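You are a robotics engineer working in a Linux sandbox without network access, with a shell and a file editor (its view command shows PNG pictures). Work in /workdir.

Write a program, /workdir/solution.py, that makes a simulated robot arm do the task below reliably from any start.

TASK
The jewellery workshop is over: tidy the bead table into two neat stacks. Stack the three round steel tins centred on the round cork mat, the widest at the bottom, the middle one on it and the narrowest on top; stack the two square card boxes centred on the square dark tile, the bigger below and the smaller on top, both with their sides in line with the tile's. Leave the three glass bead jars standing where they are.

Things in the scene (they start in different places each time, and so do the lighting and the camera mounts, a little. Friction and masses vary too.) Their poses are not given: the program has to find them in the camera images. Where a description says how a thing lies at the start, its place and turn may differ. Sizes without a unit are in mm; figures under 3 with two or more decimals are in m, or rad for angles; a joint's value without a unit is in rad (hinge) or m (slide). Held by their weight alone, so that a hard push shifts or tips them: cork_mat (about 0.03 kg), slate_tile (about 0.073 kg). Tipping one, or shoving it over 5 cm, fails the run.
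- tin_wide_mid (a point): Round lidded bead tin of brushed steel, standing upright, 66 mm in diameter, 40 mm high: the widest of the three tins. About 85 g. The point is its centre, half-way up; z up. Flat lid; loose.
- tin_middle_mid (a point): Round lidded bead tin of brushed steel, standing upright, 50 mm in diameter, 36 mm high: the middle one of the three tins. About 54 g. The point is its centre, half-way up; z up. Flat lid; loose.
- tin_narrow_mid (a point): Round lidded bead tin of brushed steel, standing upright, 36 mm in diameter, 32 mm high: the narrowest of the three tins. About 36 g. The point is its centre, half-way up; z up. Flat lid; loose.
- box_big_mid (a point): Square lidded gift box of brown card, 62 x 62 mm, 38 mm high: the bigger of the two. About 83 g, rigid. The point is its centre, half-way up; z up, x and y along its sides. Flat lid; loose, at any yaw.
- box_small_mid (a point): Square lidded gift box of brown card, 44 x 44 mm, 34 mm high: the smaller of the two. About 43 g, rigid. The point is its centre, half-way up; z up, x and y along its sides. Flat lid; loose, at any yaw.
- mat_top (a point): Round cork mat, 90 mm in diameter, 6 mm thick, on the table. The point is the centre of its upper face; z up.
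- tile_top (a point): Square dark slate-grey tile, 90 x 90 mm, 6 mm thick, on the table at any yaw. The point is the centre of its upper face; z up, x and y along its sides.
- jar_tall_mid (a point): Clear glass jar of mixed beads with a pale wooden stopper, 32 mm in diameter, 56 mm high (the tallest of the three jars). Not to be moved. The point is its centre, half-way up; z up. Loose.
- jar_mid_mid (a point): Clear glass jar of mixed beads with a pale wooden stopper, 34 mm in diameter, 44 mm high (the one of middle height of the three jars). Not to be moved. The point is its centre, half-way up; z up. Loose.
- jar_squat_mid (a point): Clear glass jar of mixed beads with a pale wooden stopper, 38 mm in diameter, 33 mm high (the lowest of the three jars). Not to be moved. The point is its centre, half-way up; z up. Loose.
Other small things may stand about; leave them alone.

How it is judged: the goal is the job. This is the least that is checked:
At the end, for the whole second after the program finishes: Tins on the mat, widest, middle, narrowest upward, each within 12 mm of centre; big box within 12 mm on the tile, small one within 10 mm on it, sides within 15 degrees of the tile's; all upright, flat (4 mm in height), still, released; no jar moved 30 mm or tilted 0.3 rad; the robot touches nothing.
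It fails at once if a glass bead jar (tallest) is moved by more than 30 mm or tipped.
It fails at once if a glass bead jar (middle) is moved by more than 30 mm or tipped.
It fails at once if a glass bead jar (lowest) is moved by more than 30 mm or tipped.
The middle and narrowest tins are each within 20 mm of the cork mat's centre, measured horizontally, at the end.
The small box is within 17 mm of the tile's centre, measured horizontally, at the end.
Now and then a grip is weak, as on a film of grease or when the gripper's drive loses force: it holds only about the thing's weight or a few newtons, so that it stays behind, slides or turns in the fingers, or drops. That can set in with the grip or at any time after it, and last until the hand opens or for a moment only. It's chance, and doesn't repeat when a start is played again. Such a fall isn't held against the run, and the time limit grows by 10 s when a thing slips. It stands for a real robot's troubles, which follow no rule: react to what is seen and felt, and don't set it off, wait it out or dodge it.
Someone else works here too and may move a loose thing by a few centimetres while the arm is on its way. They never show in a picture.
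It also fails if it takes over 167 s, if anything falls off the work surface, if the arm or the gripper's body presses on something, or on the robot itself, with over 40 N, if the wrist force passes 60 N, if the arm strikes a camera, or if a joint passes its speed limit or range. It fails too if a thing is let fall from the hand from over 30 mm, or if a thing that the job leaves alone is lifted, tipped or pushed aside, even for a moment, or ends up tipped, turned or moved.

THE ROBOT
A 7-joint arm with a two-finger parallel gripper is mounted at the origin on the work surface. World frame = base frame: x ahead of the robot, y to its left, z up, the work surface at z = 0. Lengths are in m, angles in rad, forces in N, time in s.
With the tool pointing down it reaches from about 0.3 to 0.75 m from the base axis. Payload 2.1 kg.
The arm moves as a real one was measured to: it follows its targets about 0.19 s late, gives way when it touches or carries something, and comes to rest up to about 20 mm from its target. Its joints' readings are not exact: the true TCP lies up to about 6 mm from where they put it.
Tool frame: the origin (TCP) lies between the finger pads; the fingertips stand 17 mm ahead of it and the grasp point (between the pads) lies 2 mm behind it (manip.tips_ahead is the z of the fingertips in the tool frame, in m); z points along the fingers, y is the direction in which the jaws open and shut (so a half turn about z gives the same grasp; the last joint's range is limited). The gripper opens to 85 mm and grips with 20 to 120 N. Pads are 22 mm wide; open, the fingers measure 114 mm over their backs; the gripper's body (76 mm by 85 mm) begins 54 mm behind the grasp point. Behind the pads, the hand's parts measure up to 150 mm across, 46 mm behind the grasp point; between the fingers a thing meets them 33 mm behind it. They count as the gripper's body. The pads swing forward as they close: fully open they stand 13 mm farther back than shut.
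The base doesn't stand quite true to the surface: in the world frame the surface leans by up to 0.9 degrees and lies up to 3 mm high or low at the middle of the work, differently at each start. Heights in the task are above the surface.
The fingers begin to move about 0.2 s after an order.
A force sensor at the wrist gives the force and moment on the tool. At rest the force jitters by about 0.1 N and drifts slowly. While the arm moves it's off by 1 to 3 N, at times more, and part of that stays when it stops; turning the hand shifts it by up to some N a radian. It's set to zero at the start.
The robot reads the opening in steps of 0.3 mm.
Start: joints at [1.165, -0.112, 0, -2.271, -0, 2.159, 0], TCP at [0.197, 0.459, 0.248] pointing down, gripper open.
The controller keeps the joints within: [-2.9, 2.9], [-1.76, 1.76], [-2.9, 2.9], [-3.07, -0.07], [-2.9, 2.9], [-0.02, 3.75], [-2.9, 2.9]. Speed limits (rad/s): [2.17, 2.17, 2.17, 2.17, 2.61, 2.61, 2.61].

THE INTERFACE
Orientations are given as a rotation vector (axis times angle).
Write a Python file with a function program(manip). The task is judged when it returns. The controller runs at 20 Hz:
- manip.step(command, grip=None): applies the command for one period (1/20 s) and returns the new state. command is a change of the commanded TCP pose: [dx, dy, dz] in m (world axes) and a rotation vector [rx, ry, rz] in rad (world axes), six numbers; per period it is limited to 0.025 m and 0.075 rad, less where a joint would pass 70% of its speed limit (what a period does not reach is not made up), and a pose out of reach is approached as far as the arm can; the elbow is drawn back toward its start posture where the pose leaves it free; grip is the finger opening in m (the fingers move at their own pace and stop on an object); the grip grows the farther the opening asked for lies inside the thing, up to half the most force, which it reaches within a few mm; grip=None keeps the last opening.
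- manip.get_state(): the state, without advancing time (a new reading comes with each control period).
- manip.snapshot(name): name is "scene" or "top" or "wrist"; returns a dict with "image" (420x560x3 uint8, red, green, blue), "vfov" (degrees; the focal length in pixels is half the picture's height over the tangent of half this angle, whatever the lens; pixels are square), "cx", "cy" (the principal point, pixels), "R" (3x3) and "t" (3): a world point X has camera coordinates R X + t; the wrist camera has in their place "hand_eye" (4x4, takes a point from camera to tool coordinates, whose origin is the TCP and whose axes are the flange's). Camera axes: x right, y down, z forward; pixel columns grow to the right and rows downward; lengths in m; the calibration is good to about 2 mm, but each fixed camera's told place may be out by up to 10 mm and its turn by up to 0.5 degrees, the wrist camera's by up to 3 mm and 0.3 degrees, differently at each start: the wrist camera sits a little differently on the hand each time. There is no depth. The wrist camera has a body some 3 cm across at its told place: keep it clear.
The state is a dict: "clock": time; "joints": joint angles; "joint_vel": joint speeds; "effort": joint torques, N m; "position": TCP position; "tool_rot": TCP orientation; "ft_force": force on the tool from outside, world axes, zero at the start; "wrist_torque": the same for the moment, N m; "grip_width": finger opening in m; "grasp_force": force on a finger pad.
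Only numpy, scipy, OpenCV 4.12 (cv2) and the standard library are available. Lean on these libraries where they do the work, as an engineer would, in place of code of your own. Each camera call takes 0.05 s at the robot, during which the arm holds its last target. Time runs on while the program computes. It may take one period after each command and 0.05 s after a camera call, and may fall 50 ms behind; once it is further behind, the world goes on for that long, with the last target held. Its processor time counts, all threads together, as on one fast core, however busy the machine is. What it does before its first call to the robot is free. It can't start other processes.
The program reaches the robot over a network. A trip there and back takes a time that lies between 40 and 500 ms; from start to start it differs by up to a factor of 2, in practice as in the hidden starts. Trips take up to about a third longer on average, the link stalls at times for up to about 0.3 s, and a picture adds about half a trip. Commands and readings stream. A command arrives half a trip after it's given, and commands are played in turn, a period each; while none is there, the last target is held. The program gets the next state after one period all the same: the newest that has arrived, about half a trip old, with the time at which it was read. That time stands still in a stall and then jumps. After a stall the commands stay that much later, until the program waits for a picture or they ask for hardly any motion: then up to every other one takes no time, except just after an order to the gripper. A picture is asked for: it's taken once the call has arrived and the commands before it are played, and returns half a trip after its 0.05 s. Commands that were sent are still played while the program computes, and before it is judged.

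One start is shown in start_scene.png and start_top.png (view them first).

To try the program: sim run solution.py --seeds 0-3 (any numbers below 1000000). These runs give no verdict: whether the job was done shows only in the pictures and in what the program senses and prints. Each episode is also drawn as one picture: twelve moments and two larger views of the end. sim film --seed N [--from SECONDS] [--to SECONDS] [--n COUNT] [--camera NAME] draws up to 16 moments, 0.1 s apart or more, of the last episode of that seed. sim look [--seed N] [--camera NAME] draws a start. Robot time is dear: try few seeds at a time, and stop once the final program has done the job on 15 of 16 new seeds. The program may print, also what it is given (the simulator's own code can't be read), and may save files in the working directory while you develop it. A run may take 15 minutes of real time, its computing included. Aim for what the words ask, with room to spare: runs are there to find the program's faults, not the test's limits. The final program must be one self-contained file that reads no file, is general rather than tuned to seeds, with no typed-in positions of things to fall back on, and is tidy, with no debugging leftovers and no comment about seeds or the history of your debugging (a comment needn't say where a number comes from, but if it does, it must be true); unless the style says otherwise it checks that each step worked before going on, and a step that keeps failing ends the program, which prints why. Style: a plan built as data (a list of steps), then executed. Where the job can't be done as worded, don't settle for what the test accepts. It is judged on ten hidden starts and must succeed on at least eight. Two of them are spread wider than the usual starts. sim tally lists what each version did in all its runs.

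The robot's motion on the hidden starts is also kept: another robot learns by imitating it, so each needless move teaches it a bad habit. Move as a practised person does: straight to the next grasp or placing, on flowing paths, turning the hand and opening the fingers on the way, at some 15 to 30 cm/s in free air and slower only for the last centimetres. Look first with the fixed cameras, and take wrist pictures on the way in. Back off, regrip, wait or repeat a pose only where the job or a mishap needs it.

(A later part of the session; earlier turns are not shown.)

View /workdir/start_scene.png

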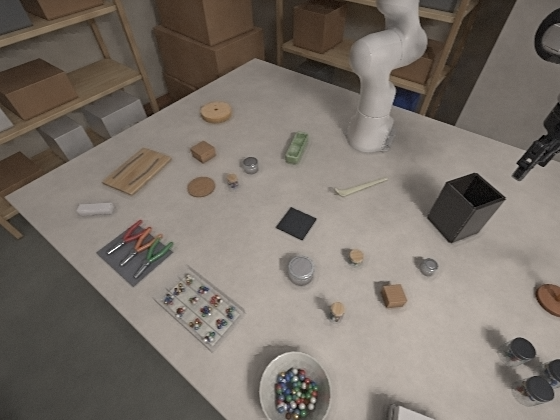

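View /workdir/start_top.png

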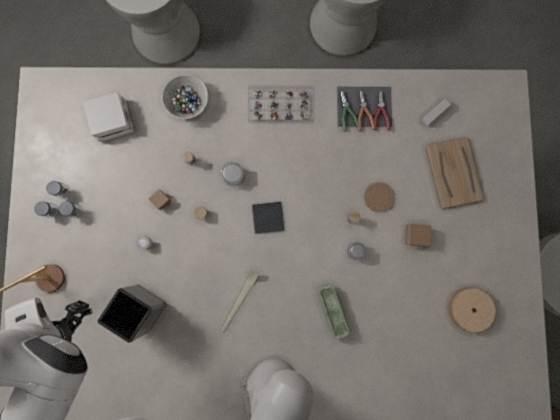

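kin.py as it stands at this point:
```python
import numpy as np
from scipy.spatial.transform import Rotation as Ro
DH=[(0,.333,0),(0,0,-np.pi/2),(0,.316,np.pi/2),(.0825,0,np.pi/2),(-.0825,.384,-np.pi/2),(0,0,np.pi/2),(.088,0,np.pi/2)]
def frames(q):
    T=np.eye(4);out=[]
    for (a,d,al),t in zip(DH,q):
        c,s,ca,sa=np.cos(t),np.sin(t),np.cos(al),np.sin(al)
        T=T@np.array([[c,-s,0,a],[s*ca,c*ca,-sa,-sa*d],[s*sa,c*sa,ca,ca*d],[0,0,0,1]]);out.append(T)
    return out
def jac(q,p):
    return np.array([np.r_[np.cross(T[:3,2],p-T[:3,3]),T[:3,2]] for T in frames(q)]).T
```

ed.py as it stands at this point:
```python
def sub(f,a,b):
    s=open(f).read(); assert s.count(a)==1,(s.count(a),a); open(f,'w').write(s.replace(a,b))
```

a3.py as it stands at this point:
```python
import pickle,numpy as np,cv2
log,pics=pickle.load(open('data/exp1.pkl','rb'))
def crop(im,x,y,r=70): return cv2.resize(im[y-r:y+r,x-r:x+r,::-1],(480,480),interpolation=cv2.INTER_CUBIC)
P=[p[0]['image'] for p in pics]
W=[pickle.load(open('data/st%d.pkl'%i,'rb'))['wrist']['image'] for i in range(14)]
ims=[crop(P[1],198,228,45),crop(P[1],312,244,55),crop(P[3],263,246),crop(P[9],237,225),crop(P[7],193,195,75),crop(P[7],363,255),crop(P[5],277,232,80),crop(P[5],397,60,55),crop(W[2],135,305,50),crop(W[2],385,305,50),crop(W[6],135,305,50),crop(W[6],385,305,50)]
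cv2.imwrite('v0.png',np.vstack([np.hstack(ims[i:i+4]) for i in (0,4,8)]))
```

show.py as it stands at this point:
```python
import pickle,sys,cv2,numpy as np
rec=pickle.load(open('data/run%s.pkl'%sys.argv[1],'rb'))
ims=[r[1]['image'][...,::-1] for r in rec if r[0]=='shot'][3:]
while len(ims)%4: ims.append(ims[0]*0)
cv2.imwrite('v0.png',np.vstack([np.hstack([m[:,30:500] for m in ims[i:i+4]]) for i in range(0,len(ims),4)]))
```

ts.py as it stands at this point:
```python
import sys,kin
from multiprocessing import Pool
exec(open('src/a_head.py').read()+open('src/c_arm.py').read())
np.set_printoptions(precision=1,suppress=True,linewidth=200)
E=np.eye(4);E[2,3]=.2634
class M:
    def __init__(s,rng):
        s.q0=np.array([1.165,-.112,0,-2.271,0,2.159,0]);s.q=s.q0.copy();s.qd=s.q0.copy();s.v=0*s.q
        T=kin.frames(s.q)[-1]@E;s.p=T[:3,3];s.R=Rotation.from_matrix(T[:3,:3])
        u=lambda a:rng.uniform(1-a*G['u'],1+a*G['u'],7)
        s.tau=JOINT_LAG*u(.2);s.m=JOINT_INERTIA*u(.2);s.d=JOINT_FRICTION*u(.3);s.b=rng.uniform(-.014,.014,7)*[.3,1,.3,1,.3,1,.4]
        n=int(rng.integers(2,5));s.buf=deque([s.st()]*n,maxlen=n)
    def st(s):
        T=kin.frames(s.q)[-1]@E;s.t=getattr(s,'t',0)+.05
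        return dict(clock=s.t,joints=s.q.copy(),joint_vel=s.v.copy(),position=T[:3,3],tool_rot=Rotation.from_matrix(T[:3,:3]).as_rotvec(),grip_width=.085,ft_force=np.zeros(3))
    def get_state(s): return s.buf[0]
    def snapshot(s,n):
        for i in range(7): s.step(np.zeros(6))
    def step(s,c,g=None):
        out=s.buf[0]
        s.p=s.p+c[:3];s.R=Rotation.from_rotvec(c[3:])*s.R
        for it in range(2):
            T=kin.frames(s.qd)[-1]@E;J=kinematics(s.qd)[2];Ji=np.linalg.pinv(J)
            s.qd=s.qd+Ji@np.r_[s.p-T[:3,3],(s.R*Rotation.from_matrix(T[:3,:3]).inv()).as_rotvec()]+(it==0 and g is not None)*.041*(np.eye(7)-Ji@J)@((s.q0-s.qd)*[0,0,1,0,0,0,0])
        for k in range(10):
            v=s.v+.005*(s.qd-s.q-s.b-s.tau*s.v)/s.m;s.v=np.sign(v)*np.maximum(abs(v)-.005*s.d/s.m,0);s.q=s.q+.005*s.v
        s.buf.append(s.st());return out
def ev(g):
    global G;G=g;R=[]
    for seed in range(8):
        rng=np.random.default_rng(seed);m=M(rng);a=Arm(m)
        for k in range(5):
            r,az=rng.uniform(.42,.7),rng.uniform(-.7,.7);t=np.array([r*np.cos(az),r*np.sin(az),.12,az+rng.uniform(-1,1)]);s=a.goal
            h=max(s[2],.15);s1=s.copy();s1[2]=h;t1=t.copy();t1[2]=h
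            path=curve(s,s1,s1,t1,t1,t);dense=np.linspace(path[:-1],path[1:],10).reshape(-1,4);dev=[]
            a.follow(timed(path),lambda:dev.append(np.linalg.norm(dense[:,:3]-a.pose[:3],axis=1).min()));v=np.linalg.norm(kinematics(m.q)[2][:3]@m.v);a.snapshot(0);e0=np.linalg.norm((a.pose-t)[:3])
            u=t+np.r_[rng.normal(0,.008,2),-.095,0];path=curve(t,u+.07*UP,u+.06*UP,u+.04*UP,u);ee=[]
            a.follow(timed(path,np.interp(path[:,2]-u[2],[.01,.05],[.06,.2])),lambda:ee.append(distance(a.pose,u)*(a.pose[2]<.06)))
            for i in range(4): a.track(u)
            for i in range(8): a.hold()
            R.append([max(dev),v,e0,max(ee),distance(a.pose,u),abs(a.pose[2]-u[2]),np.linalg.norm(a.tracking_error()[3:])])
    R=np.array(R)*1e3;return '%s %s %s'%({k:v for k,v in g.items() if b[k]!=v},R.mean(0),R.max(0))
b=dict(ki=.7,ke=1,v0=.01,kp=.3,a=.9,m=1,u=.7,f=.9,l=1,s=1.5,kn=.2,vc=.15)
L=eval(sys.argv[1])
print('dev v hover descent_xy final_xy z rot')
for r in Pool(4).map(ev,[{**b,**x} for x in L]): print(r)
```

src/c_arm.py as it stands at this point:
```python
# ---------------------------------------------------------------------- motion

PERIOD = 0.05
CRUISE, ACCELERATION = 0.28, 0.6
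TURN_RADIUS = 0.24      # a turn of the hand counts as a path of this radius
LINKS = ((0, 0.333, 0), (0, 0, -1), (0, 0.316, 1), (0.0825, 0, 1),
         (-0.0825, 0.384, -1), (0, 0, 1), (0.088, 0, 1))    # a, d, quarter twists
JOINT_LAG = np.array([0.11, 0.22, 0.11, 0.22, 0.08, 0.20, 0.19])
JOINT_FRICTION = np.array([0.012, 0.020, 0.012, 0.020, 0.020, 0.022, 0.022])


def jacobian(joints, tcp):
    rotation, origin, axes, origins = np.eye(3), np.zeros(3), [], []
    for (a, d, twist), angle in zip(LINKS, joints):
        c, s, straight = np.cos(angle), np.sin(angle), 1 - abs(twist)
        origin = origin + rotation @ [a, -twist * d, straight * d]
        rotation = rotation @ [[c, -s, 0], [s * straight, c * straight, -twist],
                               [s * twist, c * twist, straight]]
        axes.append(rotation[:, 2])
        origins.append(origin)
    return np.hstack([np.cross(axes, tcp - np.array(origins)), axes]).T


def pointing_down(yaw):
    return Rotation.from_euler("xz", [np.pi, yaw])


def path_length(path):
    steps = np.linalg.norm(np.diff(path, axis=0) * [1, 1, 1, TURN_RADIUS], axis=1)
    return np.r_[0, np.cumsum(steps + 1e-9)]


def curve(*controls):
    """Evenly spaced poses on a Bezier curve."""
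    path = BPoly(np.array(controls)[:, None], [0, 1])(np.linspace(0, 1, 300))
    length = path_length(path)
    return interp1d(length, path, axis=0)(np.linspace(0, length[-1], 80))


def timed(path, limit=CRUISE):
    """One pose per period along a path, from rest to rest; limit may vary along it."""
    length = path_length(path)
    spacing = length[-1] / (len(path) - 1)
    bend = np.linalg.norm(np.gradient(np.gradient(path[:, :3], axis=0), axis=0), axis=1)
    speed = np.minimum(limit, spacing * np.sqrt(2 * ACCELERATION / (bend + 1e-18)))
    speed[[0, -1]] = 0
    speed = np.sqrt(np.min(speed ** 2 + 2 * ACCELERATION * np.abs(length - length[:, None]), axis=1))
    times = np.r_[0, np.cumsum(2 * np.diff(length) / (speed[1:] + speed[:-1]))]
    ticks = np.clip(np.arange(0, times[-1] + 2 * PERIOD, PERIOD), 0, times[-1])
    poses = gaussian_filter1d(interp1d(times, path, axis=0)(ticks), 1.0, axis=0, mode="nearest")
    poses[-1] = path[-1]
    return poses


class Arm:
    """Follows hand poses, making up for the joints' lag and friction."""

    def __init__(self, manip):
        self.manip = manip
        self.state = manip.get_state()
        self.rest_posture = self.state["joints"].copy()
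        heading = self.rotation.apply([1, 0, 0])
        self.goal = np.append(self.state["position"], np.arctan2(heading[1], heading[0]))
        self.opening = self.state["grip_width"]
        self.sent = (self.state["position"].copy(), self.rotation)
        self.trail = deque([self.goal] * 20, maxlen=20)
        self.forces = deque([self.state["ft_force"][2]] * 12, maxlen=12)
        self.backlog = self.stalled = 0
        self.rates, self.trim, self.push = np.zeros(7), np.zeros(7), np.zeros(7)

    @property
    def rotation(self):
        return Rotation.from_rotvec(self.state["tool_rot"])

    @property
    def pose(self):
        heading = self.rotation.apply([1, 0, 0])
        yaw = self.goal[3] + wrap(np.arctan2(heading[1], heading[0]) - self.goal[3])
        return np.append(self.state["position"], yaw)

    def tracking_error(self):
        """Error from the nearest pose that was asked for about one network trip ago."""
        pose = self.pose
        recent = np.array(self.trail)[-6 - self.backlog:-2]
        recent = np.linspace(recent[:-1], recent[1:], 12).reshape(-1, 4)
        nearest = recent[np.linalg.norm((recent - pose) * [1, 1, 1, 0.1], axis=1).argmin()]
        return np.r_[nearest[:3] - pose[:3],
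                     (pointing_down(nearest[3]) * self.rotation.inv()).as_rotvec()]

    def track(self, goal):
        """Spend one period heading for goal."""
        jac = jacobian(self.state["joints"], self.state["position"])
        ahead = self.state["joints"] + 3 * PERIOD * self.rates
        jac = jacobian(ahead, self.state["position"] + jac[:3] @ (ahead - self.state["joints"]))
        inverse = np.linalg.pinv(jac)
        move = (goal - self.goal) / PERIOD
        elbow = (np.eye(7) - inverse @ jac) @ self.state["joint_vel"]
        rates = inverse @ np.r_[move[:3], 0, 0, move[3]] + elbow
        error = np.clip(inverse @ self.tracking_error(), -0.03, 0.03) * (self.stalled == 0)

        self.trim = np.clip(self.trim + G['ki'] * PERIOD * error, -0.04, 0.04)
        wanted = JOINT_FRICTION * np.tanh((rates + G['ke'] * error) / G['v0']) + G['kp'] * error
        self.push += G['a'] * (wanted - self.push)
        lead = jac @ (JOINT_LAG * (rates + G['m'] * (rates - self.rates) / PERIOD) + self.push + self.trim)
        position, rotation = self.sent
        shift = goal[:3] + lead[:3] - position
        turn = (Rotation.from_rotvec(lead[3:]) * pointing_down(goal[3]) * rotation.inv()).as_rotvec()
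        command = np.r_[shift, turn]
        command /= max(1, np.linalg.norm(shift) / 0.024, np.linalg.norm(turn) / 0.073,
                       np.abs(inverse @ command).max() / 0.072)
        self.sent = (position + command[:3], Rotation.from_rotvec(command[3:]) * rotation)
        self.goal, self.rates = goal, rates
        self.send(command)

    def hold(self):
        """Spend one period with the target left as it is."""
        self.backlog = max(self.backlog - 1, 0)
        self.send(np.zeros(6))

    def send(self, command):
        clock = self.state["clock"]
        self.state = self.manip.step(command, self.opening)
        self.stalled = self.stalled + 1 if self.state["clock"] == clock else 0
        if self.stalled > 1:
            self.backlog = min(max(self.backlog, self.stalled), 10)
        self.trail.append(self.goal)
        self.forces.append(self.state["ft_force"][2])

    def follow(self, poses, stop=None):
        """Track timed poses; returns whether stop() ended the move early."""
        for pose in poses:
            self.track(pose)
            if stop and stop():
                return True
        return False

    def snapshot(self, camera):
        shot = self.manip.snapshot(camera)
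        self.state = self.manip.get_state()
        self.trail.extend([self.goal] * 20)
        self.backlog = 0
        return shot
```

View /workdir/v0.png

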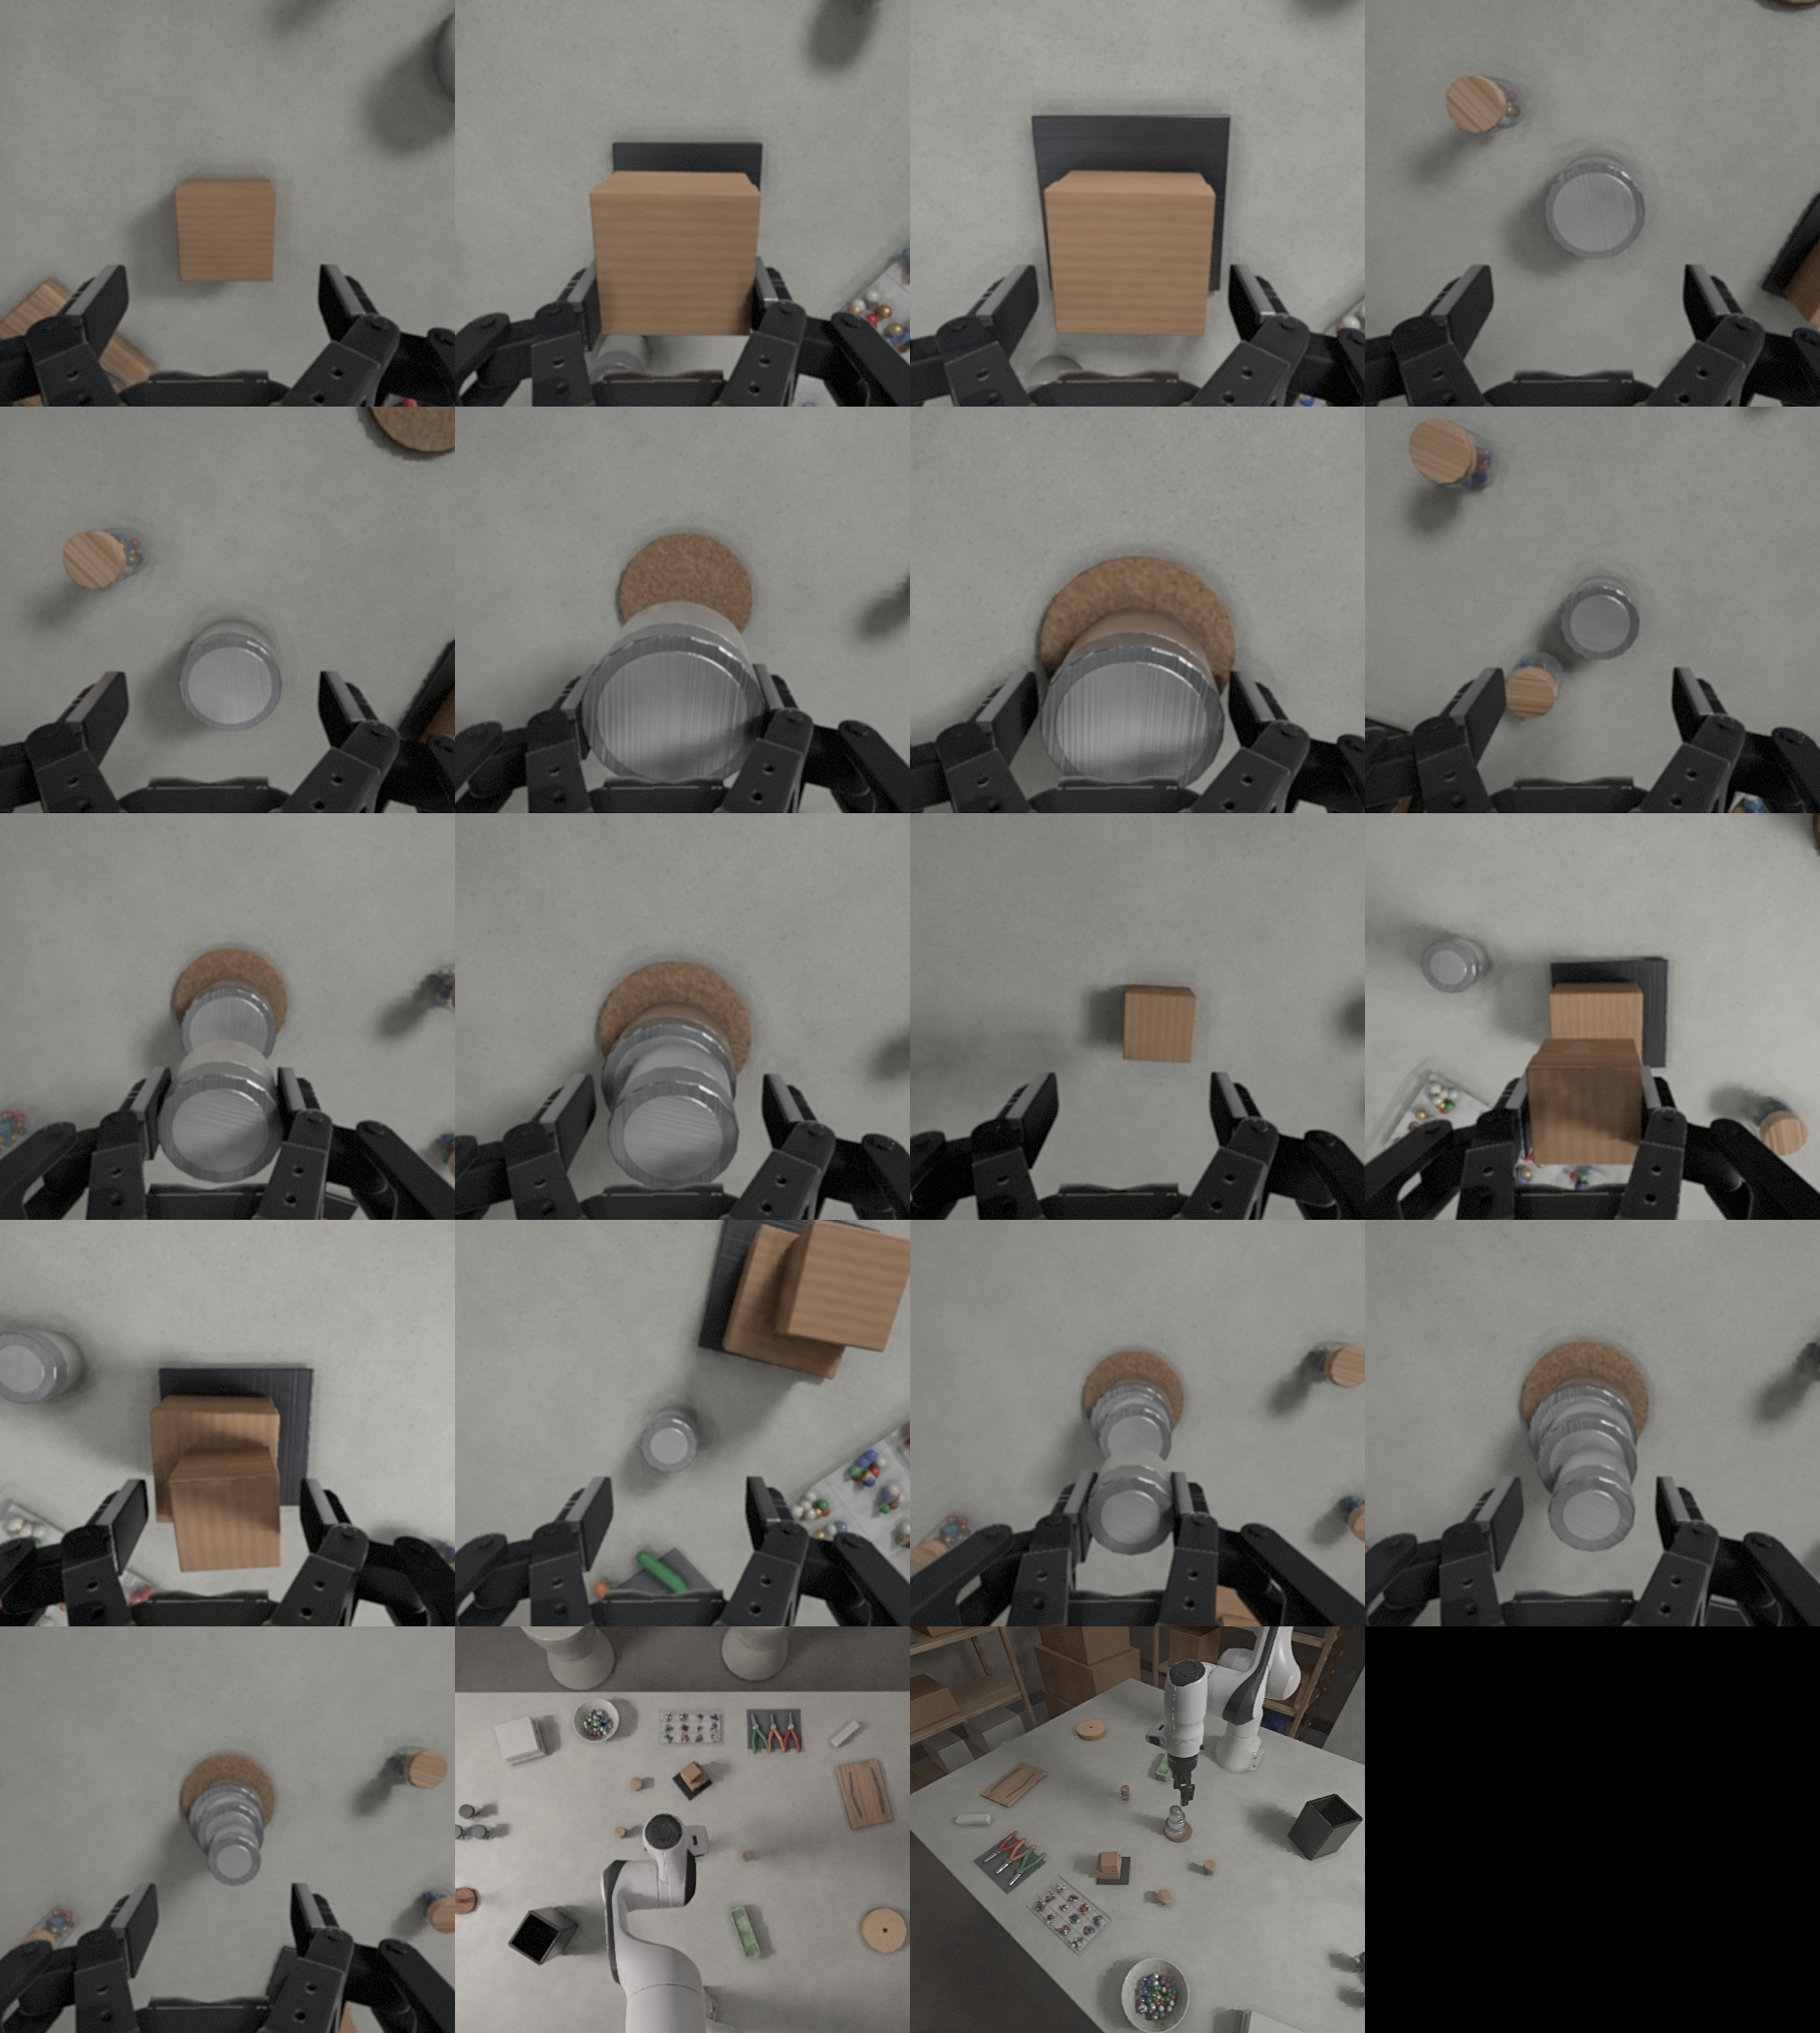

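```bash
cd /workdir; which gcc cc; cat > dyn.py <<'E'
import pickle
from kin import *
MASS=[4.97,.647,3.229,3.588,1.226,1.667,.736+1.0]
COM=np.array([(.004,.002,-.048),(-.003,-.029,.003),(.028,.039,-.067),(-.053,.104,.027),(-.012,.041,-.038),(.06,-.014,-.011),(.004,-.002,.12)])
IN=np.array([(.7,.7,.009),(.008,.028,.026),(.037,.036,.011),(.026,.02,.028),(.036,.029,.009),(.002,.004,.005),(.02,.018,.006)])
def massg(q):
    F=frames(q);A=np.array([T[:3,2] for T in F]);O=np.array([T[:3,3] for T in F]);M=np.zeros((7,7));g=np.zeros(7)
    for i,T in enumerate(F):
        c=T[:3,:3]@COM[i]+T[:3,3];Jv=np.cross(A,c-O);Jv[i+1:]=0;Jw=A@T[:3,:3];Jw[i+1:]=0
        M+=MASS[i]*Jv@Jv.T+(Jw*IN[i])@Jw.T;g+=MASS[i]*9.81*Jv[:,2]
    return M,g
E=np.eye(4);E[2,3]=.2634
q0=np.array([1.165,-.112,0,-2.271,0,2.159,0])
def replay(cmds,k=.041):
    q=q0.copy();T=frames(q)[-1]@E;p=T[:3,3];R=Ro.from_matrix(T[:3,:3]);out=[]
    for c in cmds:
        p=p+c[:3];R=Ro.from_rotvec(c[3:])*R
        for it in range(3):
            T=frames(q)[-1]@E;J=jac(q,T[:3,3]);Ji=np.linalg.pinv(J)
            q=q+Ji@np.r_[p-T[:3,3],(R*Ro.from_matrix(T[:3,:3]).inv()).as_rotvec()]-(it==0)*k*(np.eye(7)-Ji@J)[2]*q[2]
        out.append(q)
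    return np.array(out)
def load(name):
    "states, commands, index of first step after each picture"
    if name=='exp':
        log,pics=pickle.load(open('data/exp1.pkl','rb'))
        C=[np.zeros(6)]+[np.r_[b[0]-a[0],(Ro.from_rotvec(b[1])*Ro.from_rotvec(a[1]).inv()).as_rotvec()] for a,b in zip(log,log[1:])]
        return [l[3] for l in log],np.array(C),[0]+[p[3] for p in pics]
    S=[];C=[];B=[]
    for r in pickle.load(open('data/run%s.pkl'%name,'rb')):
        if r[0]=='step':S.append(r[1]);C.append(r[2])
        if r[0]=='shot' and len(S) not in B:B.append(len(S))
    return S,np.array(C),B[:-1]
E
cat > a8.py <<'E'
from dyn import *
from scipy.optimize import least_squares
from scipy.signal import lfilter
np.set_printoptions(precision=2,suppress=True,linewidth=200)
for name in ('exp','0'):
    S,C,B=load(name);D=replay(C);t=np.array([s['clock'] for s in S]);Q,V,Ef=(np.array([s[k] for s in S]) for k in ('joints','joint_vel','effort'))
    MG=[massg(q) for q in Q];G=np.array([m[1] for m in MG]);M=np.array([m[0] for m in MG])
    ts=t.copy();ok=np.ones(len(t),bool)
    for a,b in zip(B,B[1:]+[len(t)]):
        r=t[a:b]-.05*np.arange(b-a);ts[a:b]=np.median(r)+.05*np.arange(b-a)
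        st=np.where(r<np.median(r)-.06)[0]
        if len(st): ok[a+st[0]:b]=False
        ok[[a,b-1]]=False
    ok&=np.array([np.linalg.norm(s['ft_force'])<5 for s in S])
    A=np.gradient(V,axis=0)/np.maximum(np.gradient(t),.01)[:,None];MA=np.einsum('nij,nj->ni',M,A)+.1*A
    T=np.arange(0,t[-1],.005);Z=D[np.clip(np.searchsorted(ts,T)-1,0,None)]
    print(name,ok.mean())
    for what,Y in (('effort',Ef-G),('Mqdd',MA)):
      for j in range(7):
        out=[]
        for tf in (.001,.025,.05,.08,.12,.16):
            al=np.exp(-.005/tf);U=lfilter([1-al],[1,-al],Z[:,j]-Z[0,j])+Z[0,j]
            for dl in np.arange(.04,.3,.02):
                i=ok&(abs(V[:,j])>.02);X=np.c_[np.interp(t-dl,T,U)-Q[:,j],-V[:,j],-np.sign(V[:,j]),np.ones(len(t))][i]
                x=np.linalg.lstsq(X,Y[i,j],rcond=None)[0];out.append((np.std(X@x-Y[i,j]),tf,dl,*x))
        print(what,j,np.array(min(out)),'%.2f'%Y[i,j].std())
E
python3 a8.py
```

```text
exp 0.8996763754045307
effort 0 [ 0.49  0.    0.04 48.65 12.14 -0.18  0.2 ] 1.10
effort 1 [ 0.33  0.03  0.08 35.33  8.44 -0.4  -0.34] 1.35
effort 2 [ 0.4   0.    0.04 34.96  7.13 -0.08 -0.11] 0.91
effort 3 [ 0.18  0.    0.04  2.94  1.63 -1.    0.51] 0.99
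effort 4 [ 0.03  0.16  0.18  5.36  0.33 -0.72 -0.15] 0.77
effort 5 [ 0.06  0.16  0.28 -1.03 -0.07 -0.73 -0.23] 0.50
effort 6 [ 0.03  0.03  0.28 -3.4  -0.02 -0.61 -0.02] 0.48
Mqdd 0 [ 0.54  0.    0.04 48.26 10.33  0.87  0.59] 0.76
Mqdd 1 [ 0.34  0.03  0.08 32.75  7.84  0.72  0.43] 0.65
Mqdd 2 [ 0.36  0.    0.04 37.83  6.75  0.68 -0.52] 0.67
Mqdd 3 [  0.21   0.08   0.28 -24.55  -0.81  -0.51   0.08] 0.29
Mqdd 4 [0.03 0.   0.04 3.92 0.56 0.09 0.02] 0.03
Mqdd 5 [ 0.02  0.    0.12  0.17  0.12 -0.02 -0.  ] 0.02
Mqdd 6 [0.03 0.   0.04 2.67 0.76 0.08 0.01] 0.09
0 0.7510917030567685
effort 0 [ 1.06  0.    0.04 19.59  9.12 -1.13 -0.86] 1.34
effort 1 [  1.66   0.16   0.14 114.81  12.37  -0.14   0.33] 3.00
effort 2 [ 0.9   0.16  0.28 26.23 -2.09 -0.91  0.03] 1.24
effort 3 [ 1.25  0.    0.16 19.64  4.74 -0.87  0.29] 1.72
effort 4 [ 0.15  0.    0.06  1.34  0.43 -0.77 -0.15] 0.75
effort 5 [ 0.14  0.03  0.12 -2.88 -0.66 -0.79 -0.26] 0.78
effort 6 [ 0.04  0.    0.12  1.37  0.2  -0.51  0.  ] 0.56
Mqdd 0 [ 1.01  0.    0.04 26.55  9.88 -0.15 -0.09] 1.28
Mqdd 1 [  1.91   0.16   0.14 116.56  12.99   0.96   1.38] 2.87
Mqdd 2 [ 0.97  0.    0.04 10.35  0.98 -0.1  -0.05] 1.02
Mqdd 3 [ 1.42  0.    0.12 12.65  3.42 -0.07 -0.05] 1.52
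Mqdd 4 [0.05 0.   0.04 1.15 0.42 0.   0.01] 0.06
Mqdd 5 [ 0.15  0.05  0.14 -3.22 -0.54 -0.08 -0.01] 0.17
Mqdd 6 [0.06 0.   0.14 3.55 0.74 0.06 0.  ] 0.10
which: no gcc in (/usr/local/sbin:/usr/local/bin:/usr/sbin:/usr/bin:/sbin:/bin)
which: no cc in (/usr/local/sbin:/usr/local/bin:/usr/sbin:/usr/bin:/sbin:/bin)
```

```bash
cd /workdir; cat > a9.py <<'E'
from dyn import *
import sys
from scipy.optimize import least_squares
from scipy.signal import lfilter
np.set_printoptions(precision=2,suppress=True,linewidth=200)
for name in ('exp','0'):
    S,C,B=load(name);D=replay(C);t=np.array([s['clock'] for s in S]);Q,V,Ef=(np.array([s[k] for s in S]) for k in ('joints','joint_vel','effort'))
    G=np.array([massg(q)[1] for q in Q]);J=np.array([jac(s['joints'],s['position']) for s in S])
    ts=t.copy();ok=np.ones(len(t),bool)
    for a,b in zip(B,B[1:]+[len(t)]):
        r=t[a:b]-.05*np.arange(b-a);ts[a:b]=np.median(r)+.05*np.arange(b-a)
        st=np.where(r<np.median(r)-.06)[0]
        if len(st): ok[a+st[0]:b]=False
    ok&=np.array([np.linalg.norm(s['ft_force'])<5 and s['grasp_force']<1 for s in S])
    T=np.arange(0,t[-1],.005);Z=D[np.clip(np.searchsorted(ts,T)-1,0,None)]
    J,Q,V,G,Ef,t=(a[ok] for a in (J,Q,V,G,Ef,t));N=np.linalg.svd(J)[2][:,-1]
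    def f(x):
        kp,kd,b=x[:21].reshape(3,7);kx,kr,dx,dr,tf,dl,gs,pl=x[21:]
        al=np.exp(-.005/abs(tf));U=lfilter([1-al],[1,-al],Z-Z[0],axis=0)+Z[0]
        e=np.array([np.interp(t-dl,T,u) for u in U.T]).T-Q
        F=np.einsum('nij,nj->ni',J,e)*np.repeat([kx,kr],3)-np.einsum('nij,nj->ni',J,V)*np.repeat([dx,dr],3);F[:,2]+=pl
        r=kp*e-kd*V+b+np.einsum('nij,ni->nj',J,F)+gs*G-Ef
        n=N*[40,30,50,25,35,25,10];n/=np.linalg.norm(n,axis=1)[:,None]
        return (r-.8*n*(n*r).sum(1)[:,None]).ravel()
    r=least_squares(f,np.r_[40,30,50,25,35,25,10,4,6,5,5,3,2,1,np.zeros(7),400,15,37,2,.03,.1,1,0],loss='soft_l1',f_scale=.1,x_scale='jac')
    print(name,r.x[:21].reshape(3,7),r.x[21:],np.median(abs(r.fun.reshape(-1,7)),0),sep='\n')
E
python3 a9.py
```

```text
exp
[[61.42 48.08 56.58 31.19 37.87 26.7  16.4 ]
 [ 5.84  7.16  5.13  6.06  1.03  2.7   1.83]
 [ 0.49  1.03 -0.43 -0.25  0.12  0.03  0.05]]
[170.58   5.5   13.34   0.76   0.11   0.11   1.03  -0.87]
[0.12 0.07 0.12 0.1  0.05 0.05 0.05]
0
[[45.09 46.85 51.86 10.7  31.2  30.93 13.84]
 [ 6.06  8.05  6.09  2.68  2.33  3.54  1.45]
 [-0.16  0.12 -0.14 -0.14  0.03 -0.07 -0.  ]]
[286.31   8.92  25.7    1.23   0.02   0.2    0.99   0.28]
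[0.24 0.22 0.19 0.24 0.11 0.25 0.05]
```

```bash
cd /workdir; cat > fit.py <<'E'
from dyn import *
import sys
from scipy.optimize import least_squares
from multiprocessing import Pool
np.set_printoptions(precision=3,suppress=True,linewidth=200)
H=.01;L=200
def segs(name):
    S,C,B=load(name);D=replay(C);t=np.array([s['clock'] for s in S]);Q,V=(np.array([s[k] for s in S]) for k in ('joints','joint_vel'))
    M=np.array([massg(q)[0] for q in Q]);J=np.array([jac(s['joints'],s['position']) for s in S]);F=np.array([np.linalg.norm(s['ft_force']) for s in S])
    ts=t.copy();ok=F<6
    for a,b in zip(B,B[1:]+[len(t)]):
        r=t[a:b]-.05*np.arange(b-a);ts[a:b]=np.median(r)+.05*np.arange(b-a)
        st=np.where(r<np.median(r)-.06)[0]
        if len(st): ok[a+st[0]:b]=False
    out=[]
    for a0,b0 in zip(B,B[1:]+[len(t)]):
        for a in range(a0,b0-12,38):
            b=min(a+39,b0);T=t[a]+H*np.arange(L);i=np.clip(np.searchsorted(t,T),0,len(t)-1)
            good=np.cumprod(ok[i]&(T<t[b-1]+.5))
            if good.sum()<60: continue
            good[good.sum()-6:]=0
            TT=t[a]+H*np.arange(-100,L);Z=D[np.clip(np.searchsorted(ts,TT)-1,0,None)]
            out.append((Z,np.array([np.interp(T,t,q) for q in Q.T]).T,V[a],M[i],J[i],good*(np.abs(t[i]-T)<H)))
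    return [np.array(x) for x in zip(*out)]
def fit(name):
    Z,Q,V0,M,J,W=segs(name);n=len(Z);N=np.linalg.svd(J[:,0])[2][:,-1];N*=np.sign(N[:,2:3])
    x0=np.r_[40,30,50,25,35,25,10,4,6,5,5,3,2,1,.8,.8,.8,.8,.7,.7,.5,np.zeros(7),400,15,37,2,.06,.12,1,.1,np.zeros(2*n)]
    sc=np.r_[x0[:21]*.5,np.ones(7)*.5,300,10,30,2,.1,.1,.2,.1,np.ones(n)*.02,np.ones(n)*.03];P=36
    def sim(X):
        kp,kd,fr,b=(X[:,None,7*k:7*k+7] for k in range(4));kx=np.repeat(X[:,None,28:30],3,2);dx=np.repeat(X[:,None,30:32],3,2);tf=abs(X[:,32,None,None])+1e-4
        dl=np.clip(X[:,33,None]+X[:,P:P+n],.001,.4)/H;i0=np.floor(dl).astype(int);fr_=(dl-i0)[...,None];sg=np.arange(n)
        q=np.tile(Q[:,0],(len(X),1,1));v=np.tile(V0,(len(X),1,1));u=np.tile(Z[:,20],(len(X),1,1));out=[];off=X[:,P+n:,None]*N
        for k in range(-55,L):
            u=u+(1-np.exp(-H/tf))*(Z[sg,100+k-i0]*(1-fr_)+Z[sg,99+k-i0]*fr_-u)
            if k<0: continue
            j=J[:,k];d=q-Q[:,k];out.append(np.concatenate([np.einsum('nij,bnj->bni',j,d)*[1,1,1,.2,.2,.2],d[...,2:3]*.1],-1)[:,W[:,k]>0])
            e=u+off-q;Mm=M[:,k]*X[:,34,None,None,None]+np.eye(7)*X[:,35,None,None,None]
            tau=kp*e+np.einsum('nij,bni->bnj',j,kx*np.einsum('nij,bnj->bni',j,e))+b
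            A=Mm+H*(np.swapaxes(j,1,2)@(dx[...,None]*j));rhs=(Mm@v[...,None])+H*tau[...,None]
            for it in range(2): v=np.linalg.solve(A+H*np.eye(7)*(kd+abs(fr)/np.sqrt(v*v+.002**2))[...,None],rhs)[...,0]
            q=q+H*v
        return np.c_[np.concatenate(out,1).reshape(len(X),-1)*1e3,(X-x0)/sc*2]
    def jacf(x):
        X=np.tile(x,(len(x)+1,1));X[1:]+=np.diag(sc*1e-2);R=sim(X);return ((R[1:]-R[0])/(sc*1e-2)[:,None]).T
    r=least_squares(lambda x:sim(x[None])[0],x0,jacf,loss='soft_l1',x_scale=sc,max_nfev=22)
    return '%s\n%s\n%s\n%s\nrms %.2f from %.2f'%(name,r.x[:28].reshape(4,7),r.x[28:P],r.x[P:P+n],r.fun.std(),sim(x0[None]).std())
for r in Pool(4).map(fit,sys.argv[1:]): print(r)
E
time OPENBLAS_NUM_THREADS=1 python3 fit.py exp 0
```

```text
exp
[[30.487 22.724 37.089 13.101 38.449 29.798  9.492]
 [ 4.791  4.625  5.977  3.803  2.754  3.026  1.54 ]
 [ 0.601  0.597  0.666  0.553  0.796  1.592  0.316]
 [ 0.28   0.673 -0.254 -0.357  0.177  1.007  0.007]]
[134.288   3.85   14.373   0.673   0.049   0.122   0.568   0.102]
[ 0.008 -0.001 -0.016 -0.    -0.006  0.001 -0.006  0.001  0.037 -0.     0.    -0.014  0.007  0.01   0.    -0.003 -0.002]
rms 0.49 from 2.70
0
[[36.1   21.236 29.863 11.204 42.953 26.909 13.118]
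 [ 6.218  4.138  2.853  2.903  4.423  3.199  1.752]
 [ 0.401  0.626  0.417  0.489  0.857  0.824  0.445]
 [ 0.221  0.698 -0.045 -0.258  0.196  0.296 -0.006]]
[119.306   6.457   9.763   1.067   0.002   0.194   0.415   0.111]
[ 0.008  0.011 -0.013  0.004  0.002 -0.012 -0.01   0.044  0.009  0.004  0.009 -0.017 -0.002 -0.022  0.004 -0.001 -0.004  0.008 -0.017 -0.   ]
rms 0.97 from 4.50

real	0m12.068s
user	0m20.415s
sys	0m0.302s
```

```bash
cd /workdir; sed -i 's/x0=np.r_\[40,30,50,25,35,25,10,4,6,5,5,3,2,1,.8,.8,.8,.8,.7,.7,.5,np.zeros(7),400,15,37,2,.06,.12,1,.1/x0=np.r_[55,45,55,28,38,28,15,7,8,6,6,2.5,3,1.7,1,1,1,1,.75,.75,.5,np.zeros(7),250,9,22,1.2,.04,.14,1,.1/; s/x0\[:21\]\*.5/x0[:21]*.15/; s/300,10,30,2,.1,.1,.2,.1/80,3,8,.5,.05,.1,.002,.05/' fit.py; OPENBLAS_NUM_THREADS=1 python3 fit.py exp 0
python3 - <<'E'
from dyn import *
from scipy.optimize import nnls
S,C,B=load('0');X=[];Y=[]
for s in S[::10]:
    q=s['joints'];F=frames(q);A=np.array([T[:3,2] for T in F]);O=np.array([T[:3,3] for T in F]);b=[]
    for p,n in ((O[3],4),(O[4],5),(O[6]+.1*A[6],7)):
        Jv=np.cross(A,p-O);Jv[n:]=0;b.append((Jv@Jv.T).ravel())
    b.append(np.eye(7).ravel());X.append(np.array(b).T);Y.append(massg(q)[0].ravel())
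X=np.vstack(X);Y=np.concatenate(Y);x=nnls(X,Y)[0];print(x,np.std(X@x-Y),Y.std())
E
```

```text
exp
[[55.564 39.123 55.435 24.15  38.92  37.557 13.185]
 [ 7.43   7.569  6.822  6.126  2.48   3.208  1.915]
 [ 0.973  1.026  0.875  0.987  0.807  1.652  0.484]
 [ 0.408  1.185 -0.27  -0.611  0.136  0.831  0.019]]
[229.063   6.961  23.575   1.097   0.079   0.105   1.      0.122]
[ 0.011 -0.001 -0.014  0.    -0.005  0.002 -0.002  0.001  0.04  -0.     0.003 -0.029  0.001  0.01   0.    -0.004 -0.002]
rms 0.56 from 2.25
0
[[70.426 45.472 63.667 17.468 46.066 49.796 12.923]
 [11.16   8.89   5.645  4.879  3.632  5.823  1.788]
 [ 0.916  1.332  0.934  0.996  1.091  1.571  0.545]
 [ 0.421  1.574 -0.042 -0.619  0.244  0.543  0.014]]
[281.025  11.524  25.083   1.715   0.003   0.194   1.      0.114]
[ 0.012  0.017 -0.013  0.002  0.002 -0.011 -0.009  0.049  0.008  0.005  0.011 -0.017 -0.001 -0.022  0.002 -0.001 -0.004  0.009 -0.015  0.001]
rms 1.05 from 3.61
[6.05585413 2.41825792 2.90662884 0.00972848] 0.021270559043802765 0.6370771150910426
/workdir/fit.py:40: RuntimeWarning: overflow encountered in multiply
  for it in range(2): v=np.linalg.solve(A+H*np.eye(7)*(kd+abs(fr)/np.sqrt(v*v+.002**2))[...,None],rhs)[...,0]
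scipy/optimize/_lsq/least_squares.py:235: RuntimeWarning: overflow encountered in square
  z = (f / f_scale) ** 2
/workdir/fit.py:40: RuntimeWarning: overflow encountered in multiply
  for it in range(2): v=np.linalg.solve(A+H*np.eye(7)*(kd+abs(fr)/np.sqrt(v*v+.002**2))[...,None],rhs)[...,0]
scipy/optimize/_lsq/least_squares.py:235: RuntimeWarning: overflow encountered in square
  z = (f / f_scale) ** 2
```

```bash
cd /workdir; python3 - <<'E'
from ed import sub
f='src/c_arm.py'
s=open(f).read()
a=s.index("JOINT_LAG = ");b=s.index("def kinematics")
s=s[:a]+'''
# The arm's impedance, friction and inertia, fitted to its recorded motion.
JOINT_STIFFNESS = np.diag([62.0, 42.0, 59.0, 21.0, 42.0, 43.0, 13.0])
JOINT_DAMPING = np.diag([9.0, 8.2, 6.2, 5.5, 3.0, 4.4, 1.85])
TOOL_STIFFNESS = np.repeat([255.0, 9.0], 3)
TOOL_DAMPING = np.repeat([24.0, 1.4], 3)
JOINT_FRICTION = np.array([0.95, 1.15, 0.9, 1.0, 0.95, 1.6, 0.5])
JOINT_LOAD = np.array([-0.4, -1.35, 0.15, 0.6, -0.2, -0.7, 0.0])
LUMPED_MASSES = ((3, 0.0, 6.0), (4, 0.0, 2.4), (6, 0.1, 2.9))    # joint, offset on its axis, kg
ROTOR_INERTIA = 0.12


'''+s[b:]
s=s.replace('"""TCP position, tool rotation and Jacobian."""','"""TCP position, tool rotation, Jacobian and mass matrix."""').replace("def kinematics","def arm_model").replace("kinematics(","arm_model(")
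s=s.replace('''    return tcp, Rotation.from_matrix(rotation), jacobian
''','''    inertia = ROTOR_INERTIA * np.eye(7)
    for joint, offset, mass in LUMPED_MASSES:
        levers = np.cross(axes, origins[joint] + offset * axes[joint] - np.array(origins))
        levers[joint:] = 0
        inertia += mass * levers @ levers.T
    return tcp, Rotation.from_matrix(rotation), jacobian, inertia
''')
a=s.index("        joints = self.joints\n");b=s.index("        command = twist(*self.sent")
s=s[:a]+'''        *tool, jacobian, inertia = arm_model(self.joints)
        inverse = np.linalg.pinv(jacobian)
        self.swing += G['sw'] * (ELBOW_PULL * self.joints[2] - self.swing)
        change = (inverse @ twist(*tool, goal[:3], pointing_down(goal[3]))
                  - (np.eye(7) - inverse @ jacobian)[2] * self.swing)
        joints, rates = self.joints + change, change / PERIOD
        if jump:
            rates = self.rates = np.zeros(7)
        error = np.zeros(7)
        if correct and not self.stalled:
            error = np.clip(inverse @ self.tracking_error(), -0.03, 0.03)

        calm = 1 / (1 + (np.linalg.norm(jacobian[:3] @ rates) / G['vc']) ** 2)
        self.trim = np.clip(self.trim + G['ki'] * calm * PERIOD * error, -0.04, 0.04)
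        self.sliding += G['a'] * (np.tanh((rates + G['ke'] * error) / G['v0']) - self.sliding)
        torque = (G['m'] * inertia @ (rates - self.rates) / PERIOD
                  + G['l'] * (JOINT_DAMPING + jacobian.T * TOOL_DAMPING @ jacobian) @ rates
                  + G['f'] * JOINT_FRICTION * self.sliding + JOINT_LOAD)
        lead = np.linalg.solve(JOINT_STIFFNESS + jacobian.T * TOOL_STIFFNESS @ jacobian, torque)
        target = arm_model(joints - G['h'] * PERIOD * rates + lead + self.trim + G['kp'] * error)[:2]
'''+s[b:]
s=s.replace("self.rates, self.trim, self.push = np.zeros(7), np.zeros(7), np.zeros(7)","self.rates, self.trim, self.sliding = np.zeros((3, 7))\n        self.swing = 0.0").replace("        self.backlog = 0\n        return shot","        self.backlog, self.swing, self.rates = 0, 0.0, np.zeros(7)\n        return shot")
s=s.replace("np.arange(-PERIOD, times[-1] + 3 * PERIOD, PERIOD)","np.arange(-G['s'] * PERIOD, times[-1] + (1 + G['s']) * PERIOD, PERIOD)").replace("travelled, 1.5,","travelled, G['s'],")
open(f,'w').write(s)
E
cat > ts.py <<'E'
import sys,dyn
from multiprocessing import Pool
exec(open('src/a_head.py').read()+open('src/c_arm.py').read()+open('src/d_hand.py').read())
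np.set_printoptions(precision=1,suppress=True,linewidth=200)
PA=np.array([55.6,39.1,55.4,24.2,38.9,37.6,13.2,7.43,7.57,6.82,6.13,2.48,3.21,1.92,.973,1.03,.875,.987,.807,1.65,.484,.408,1.19,-.27,-.611,.136,.831,.019,229,6.96,23.6,1.1,.079])
PB=np.array([70.4,45.5,63.7,17.5,46.1,49.8,12.9,11.2,8.89,5.65,4.88,3.63,5.82,1.79,.916,1.33,.934,.996,1.09,1.57,.545,.421,1.57,-.04,-.619,.244,.543,.014,281,11.5,25.1,1.7,.003])
class M:
    def __init__(s,rng):
        s.q=dyn.q0.copy();s.qd=s.q.copy();s.u=s.q.copy();s.v=0*s.q;s.p,s.R=arm_model(s.q)[:2]
        w=rng.uniform();P=(PA*w+PB*(1-w))*rng.uniform(.9,1.1,33);s.kp,s.kd,s.fr,s.b=P[:28].reshape(4,7);s.fr*=rng.uniform(.85,1.15);s.kx=np.repeat(P[28:30],3);s.dx=np.repeat(P[30:32],3);s.tf=P[32]
        n=int(rng.integers(2,5));s.buf=deque([s.st()]*n,maxlen=n)
    def st(s):
        p,R=arm_model(s.q)[:2];s.t=getattr(s,'t',0)+.05
        return dict(clock=s.t,joints=s.q.copy(),joint_vel=s.v.copy(),position=p,tool_rot=R.as_rotvec(),grip_width=.085,ft_force=np.zeros(3))
    def get_state(s): return s.buf[0]
    def snapshot(s,n):
        for i in range(6): s.step(np.zeros(6))
    def step(s,c,g=None):
        out=s.buf[0];s.p=s.p+c[:3];s.R=Rotation.from_rotvec(c[3:])*s.R
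        for it in range(2):
            p,R,J,_=arm_model(s.qd);Ji=np.linalg.pinv(J)
            s.qd=s.qd+Ji@twist(p,R,s.p,s.R)-(it==0 and g is not None)*.041*(np.eye(7)-Ji@J)[2]*s.qd[2]
        J,Mm=arm_model(s.q)[2:];K=np.diag(s.kp)+J.T*s.kx@J;A=Mm+.01*(np.diag(s.kd)+J.T*s.dx@J)
        for k in range(5):
            s.u+=(1-np.exp(-.01/s.tf))*(s.qd-s.u);rhs=Mm@s.v+.01*(K@(s.u-s.q)+s.b)
            for it in range(2): s.v=np.linalg.solve(A+.01*np.diag(s.fr/np.sqrt(s.v**2+.001**2)),rhs)
            s.q=s.q+.01*s.v
        s.buf.append(s.st());return out
def ev(g):
    global G;G=g;R=[]
    for seed in range(10):
        rng=np.random.default_rng(seed);m=M(rng);a=Arm(m)
        for k in range(4):
            r,az=rng.uniform(.42,.7),rng.uniform(-.7,.7);t=np.array([r*np.cos(az),r*np.sin(az),.11,az+rng.uniform(-.7,.7)])
            path=flight(a.goal,t,.08,np.zeros((0,3)),None);dense=np.linspace(path[:-1],path[1:],10).reshape(-1,4);dev=[];s0=a.goal;up=[0]
            def w(): dev.append(np.linalg.norm(dense[:,:3]-a.pose[:3],axis=1).min());up.append(distance(a.pose,s0)*(a.pose[2]<.05))
            a.follow(timed(path),w);a.snapshot(0);v=np.linalg.norm(arm_model(m.q)[2][:3]@a.state['joint_vel']);e0=np.linalg.norm((a.pose-t)[:3])
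            u=t+np.r_[rng.normal(0,.006,2),-.085,0];path=descent(t,u,.05);ee=[]
            a.follow(timed(path,np.interp(path[:,2]-u[2],[.015,.06],[G['v1'],G['v2']])),lambda:ee.append(distance(a.pose,u)*(a.pose[2]<.055)))
            for i in range(4): a.track(u)
            for i in range(6): a.track(u,False)
            R.append([max(dev),max(up),v,e0,max(ee),distance(a.pose,u),abs(a.pose[2]-u[2]),np.linalg.norm(a.tracking_error()[3:])])
    R=np.array(R)*1e3;return '%-32s %s %s'%({k:v for k,v in g.items() if b[k]!=v},R.mean(0),R.max(0))
b=dict(ki=.7,ke=1,v0=.015,kp=0,a=.8,m=1,f=.85,l=1,s=2.5,vc=.15,sw=.25,h=.5,v1=.07,v2=.16)
b.update(eval(sys.argv[2]) if len(sys.argv)>2 else {})
L=eval(sys.argv[1])
print('dev up v hover descent_xy final_xy z rot')
for r in Pool(4).map(ev,[{**b,**x} for x in L]): print(r)
E
time OPENBLAS_NUM_THREADS=1 python3 ts.py "[{},dict(ki=.3),dict(ki=1.4),dict(ke=0),dict(ke=2),dict(v0=.007),dict(v0=.03),dict(kp=-.2),dict(kp=.2),dict(m=.8),dict(m=1.2),dict(f=.7),dict(f=1),dict(l=.85),dict(h=0),dict(h=1),dict(s=1.5),dict(s=3.5),dict(sw=1),dict(sw=.12),dict(vc=1),dict(a=1),dict(a=.5),dict(v1=.05,v2=.12)]"
```

```text
dev up v hover descent_xy final_xy z rot
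{}                               [2.9 1.4 5.6 1.5 1.3 1.2 1.  4.4] [ 6.2  3.  14.   3.1  2.7  2.3  2.7 10.6]
{'ki': 0.3}                      [2.8 1.3 5.5 1.4 1.4 1.3 0.9 4.6] [ 6.1  3.  13.9  2.8  2.9  2.2  2.2  9. ]
{'ki': 1.4}                      [3.1 1.5 5.7 1.7 1.4 1.  1.  4. ] [ 6.4  3.7 13.8  4.6  2.7  2.2  3.6  9.5]
{'ke': 0}                        [2.9 1.4 5.5 1.6 1.4 1.3 1.  5.1] [ 6.2  3.  13.7  3.3  3.2  2.3  2.8 14. ]
{'ke': 2}                        [2.9 1.3 5.6 1.5 1.3 1.1 0.9 3.8] [ 6.2  3.1 14.   3.1  2.5  2.2  2.7  6.7]
{'v0': 0.007}                    [2.8 1.2 5.8 1.4 1.2 0.8 1.  3.8] [ 6.2  3.  15.5  2.9  2.7  1.6  2.7  8.3]
{'v0': 0.03}                     [3.2 1.6 5.2 1.8 1.6 1.7 1.2 5.7] [ 6.6  3.8 12.5  4.4  3.5  2.6  3.  14.2]
{'kp': -0.2}                     [3.  1.4 5.7 1.6 1.6 1.3 1.  5.2] [ 6.2  3.3 13.9  3.6  3.6  2.5  2.9 13.1]
{'kp': 0.2}                      [2.8 1.3 5.5 1.5 1.2 1.1 0.9 3.8] [ 6.2  3.  14.   3.   2.6  2.   2.5  7.8]
{'m': 0.8}                       [3.2 1.4 3.7 1.5 1.5 1.2 0.5 4.6] [ 7.2  2.9  9.9  2.8  2.8  2.5  1.9 10.4]
{'m': 1.2}                       [3.2 1.4 8.  1.8 1.2 1.1 1.6 4.2] [ 6.5  3.1 18.8  3.8  2.9  2.   3.7 10.6]
{'f': 0.7}                       [3.6 2.  5.8 1.9 1.6 1.4 1.6 5.6] [ 6.   4.4 14.   5.   3.9  2.6  3.9 13.2]
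{'f': 1}                         [2.8 1.  5.4 1.5 1.2 0.9 0.5 3.6] [ 7.8  2.2 15.1  3.2  2.3  2.   1.7  7. ]
{'l': 0.85}                      [3.2 1.4 7.  1.7 1.3 1.4 1.3 4.7] [ 5.7  3.3 17.1  3.8  3.   2.3  3.5 11.6]
{'h': 0}                         [4.5 1.3 4.2 1.5 1.6 1.  0.6 4. ] [11.5  3.  11.9  3.1  3.   2.2  1.9  8.4]
{'h': 1}                         [3.3 1.4 7.2 1.8 1.3 1.4 1.5 4.7] [ 6.   3.1 19.2  3.9  2.8  2.3  3.6 11.9]
{'s': 1.5}                       [3.  1.3 1.9 1.4 1.4 1.1 0.9 4.4] [6.8 3.1 8.9 3.6 3.1 2.  2.6 9.5]
{'s': 3.5}                       [ 2.8  1.5 13.6  2.1  1.3  1.3  1.1  4.4] [ 5.7  3.2 28.2  4.1  2.7  2.7  2.8  8. ]
{'sw': 1}                        [2.9 1.4 5.6 1.5 1.3 1.1 1.  4.4] [ 6.2  3.  14.   3.1  2.7  2.3  2.7 10.2]
{'sw': 0.12}                     [2.9 1.4 5.4 1.5 1.4 1.2 1.  4.4] [ 6.1  3.  13.6  3.1  2.7  2.3  2.7 10.1]
{'vc': 1}                        [2.9 1.4 5.5 1.5 1.4 1.2 1.  4.4] [ 6.2  3.1 13.4  3.3  2.8  2.3  3.2 10.7]
{'a': 1}                         [2.9 1.4 5.8 1.5 1.3 1.2 1.  4.4] [ 6.2  3.  14.4  3.2  2.8  2.3  2.7 10.8]
{'a': 0.5}                       [3.1 1.4 5.1 1.5 1.4 1.1 0.9 4.2] [ 6.3  3.3 13.1  3.1  2.9  2.2  2.6  9.6]
{'v1': 0.05, 'v2': 0.12}         [2.9 1.4 5.6 1.5 1.3 1.2 0.8 4.1] [ 6.3  2.9 14.   3.7  2.5  2.4  2.5 10. ]

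real	0m42.583s
user	2m41.813s
sys	0m0.294s
```

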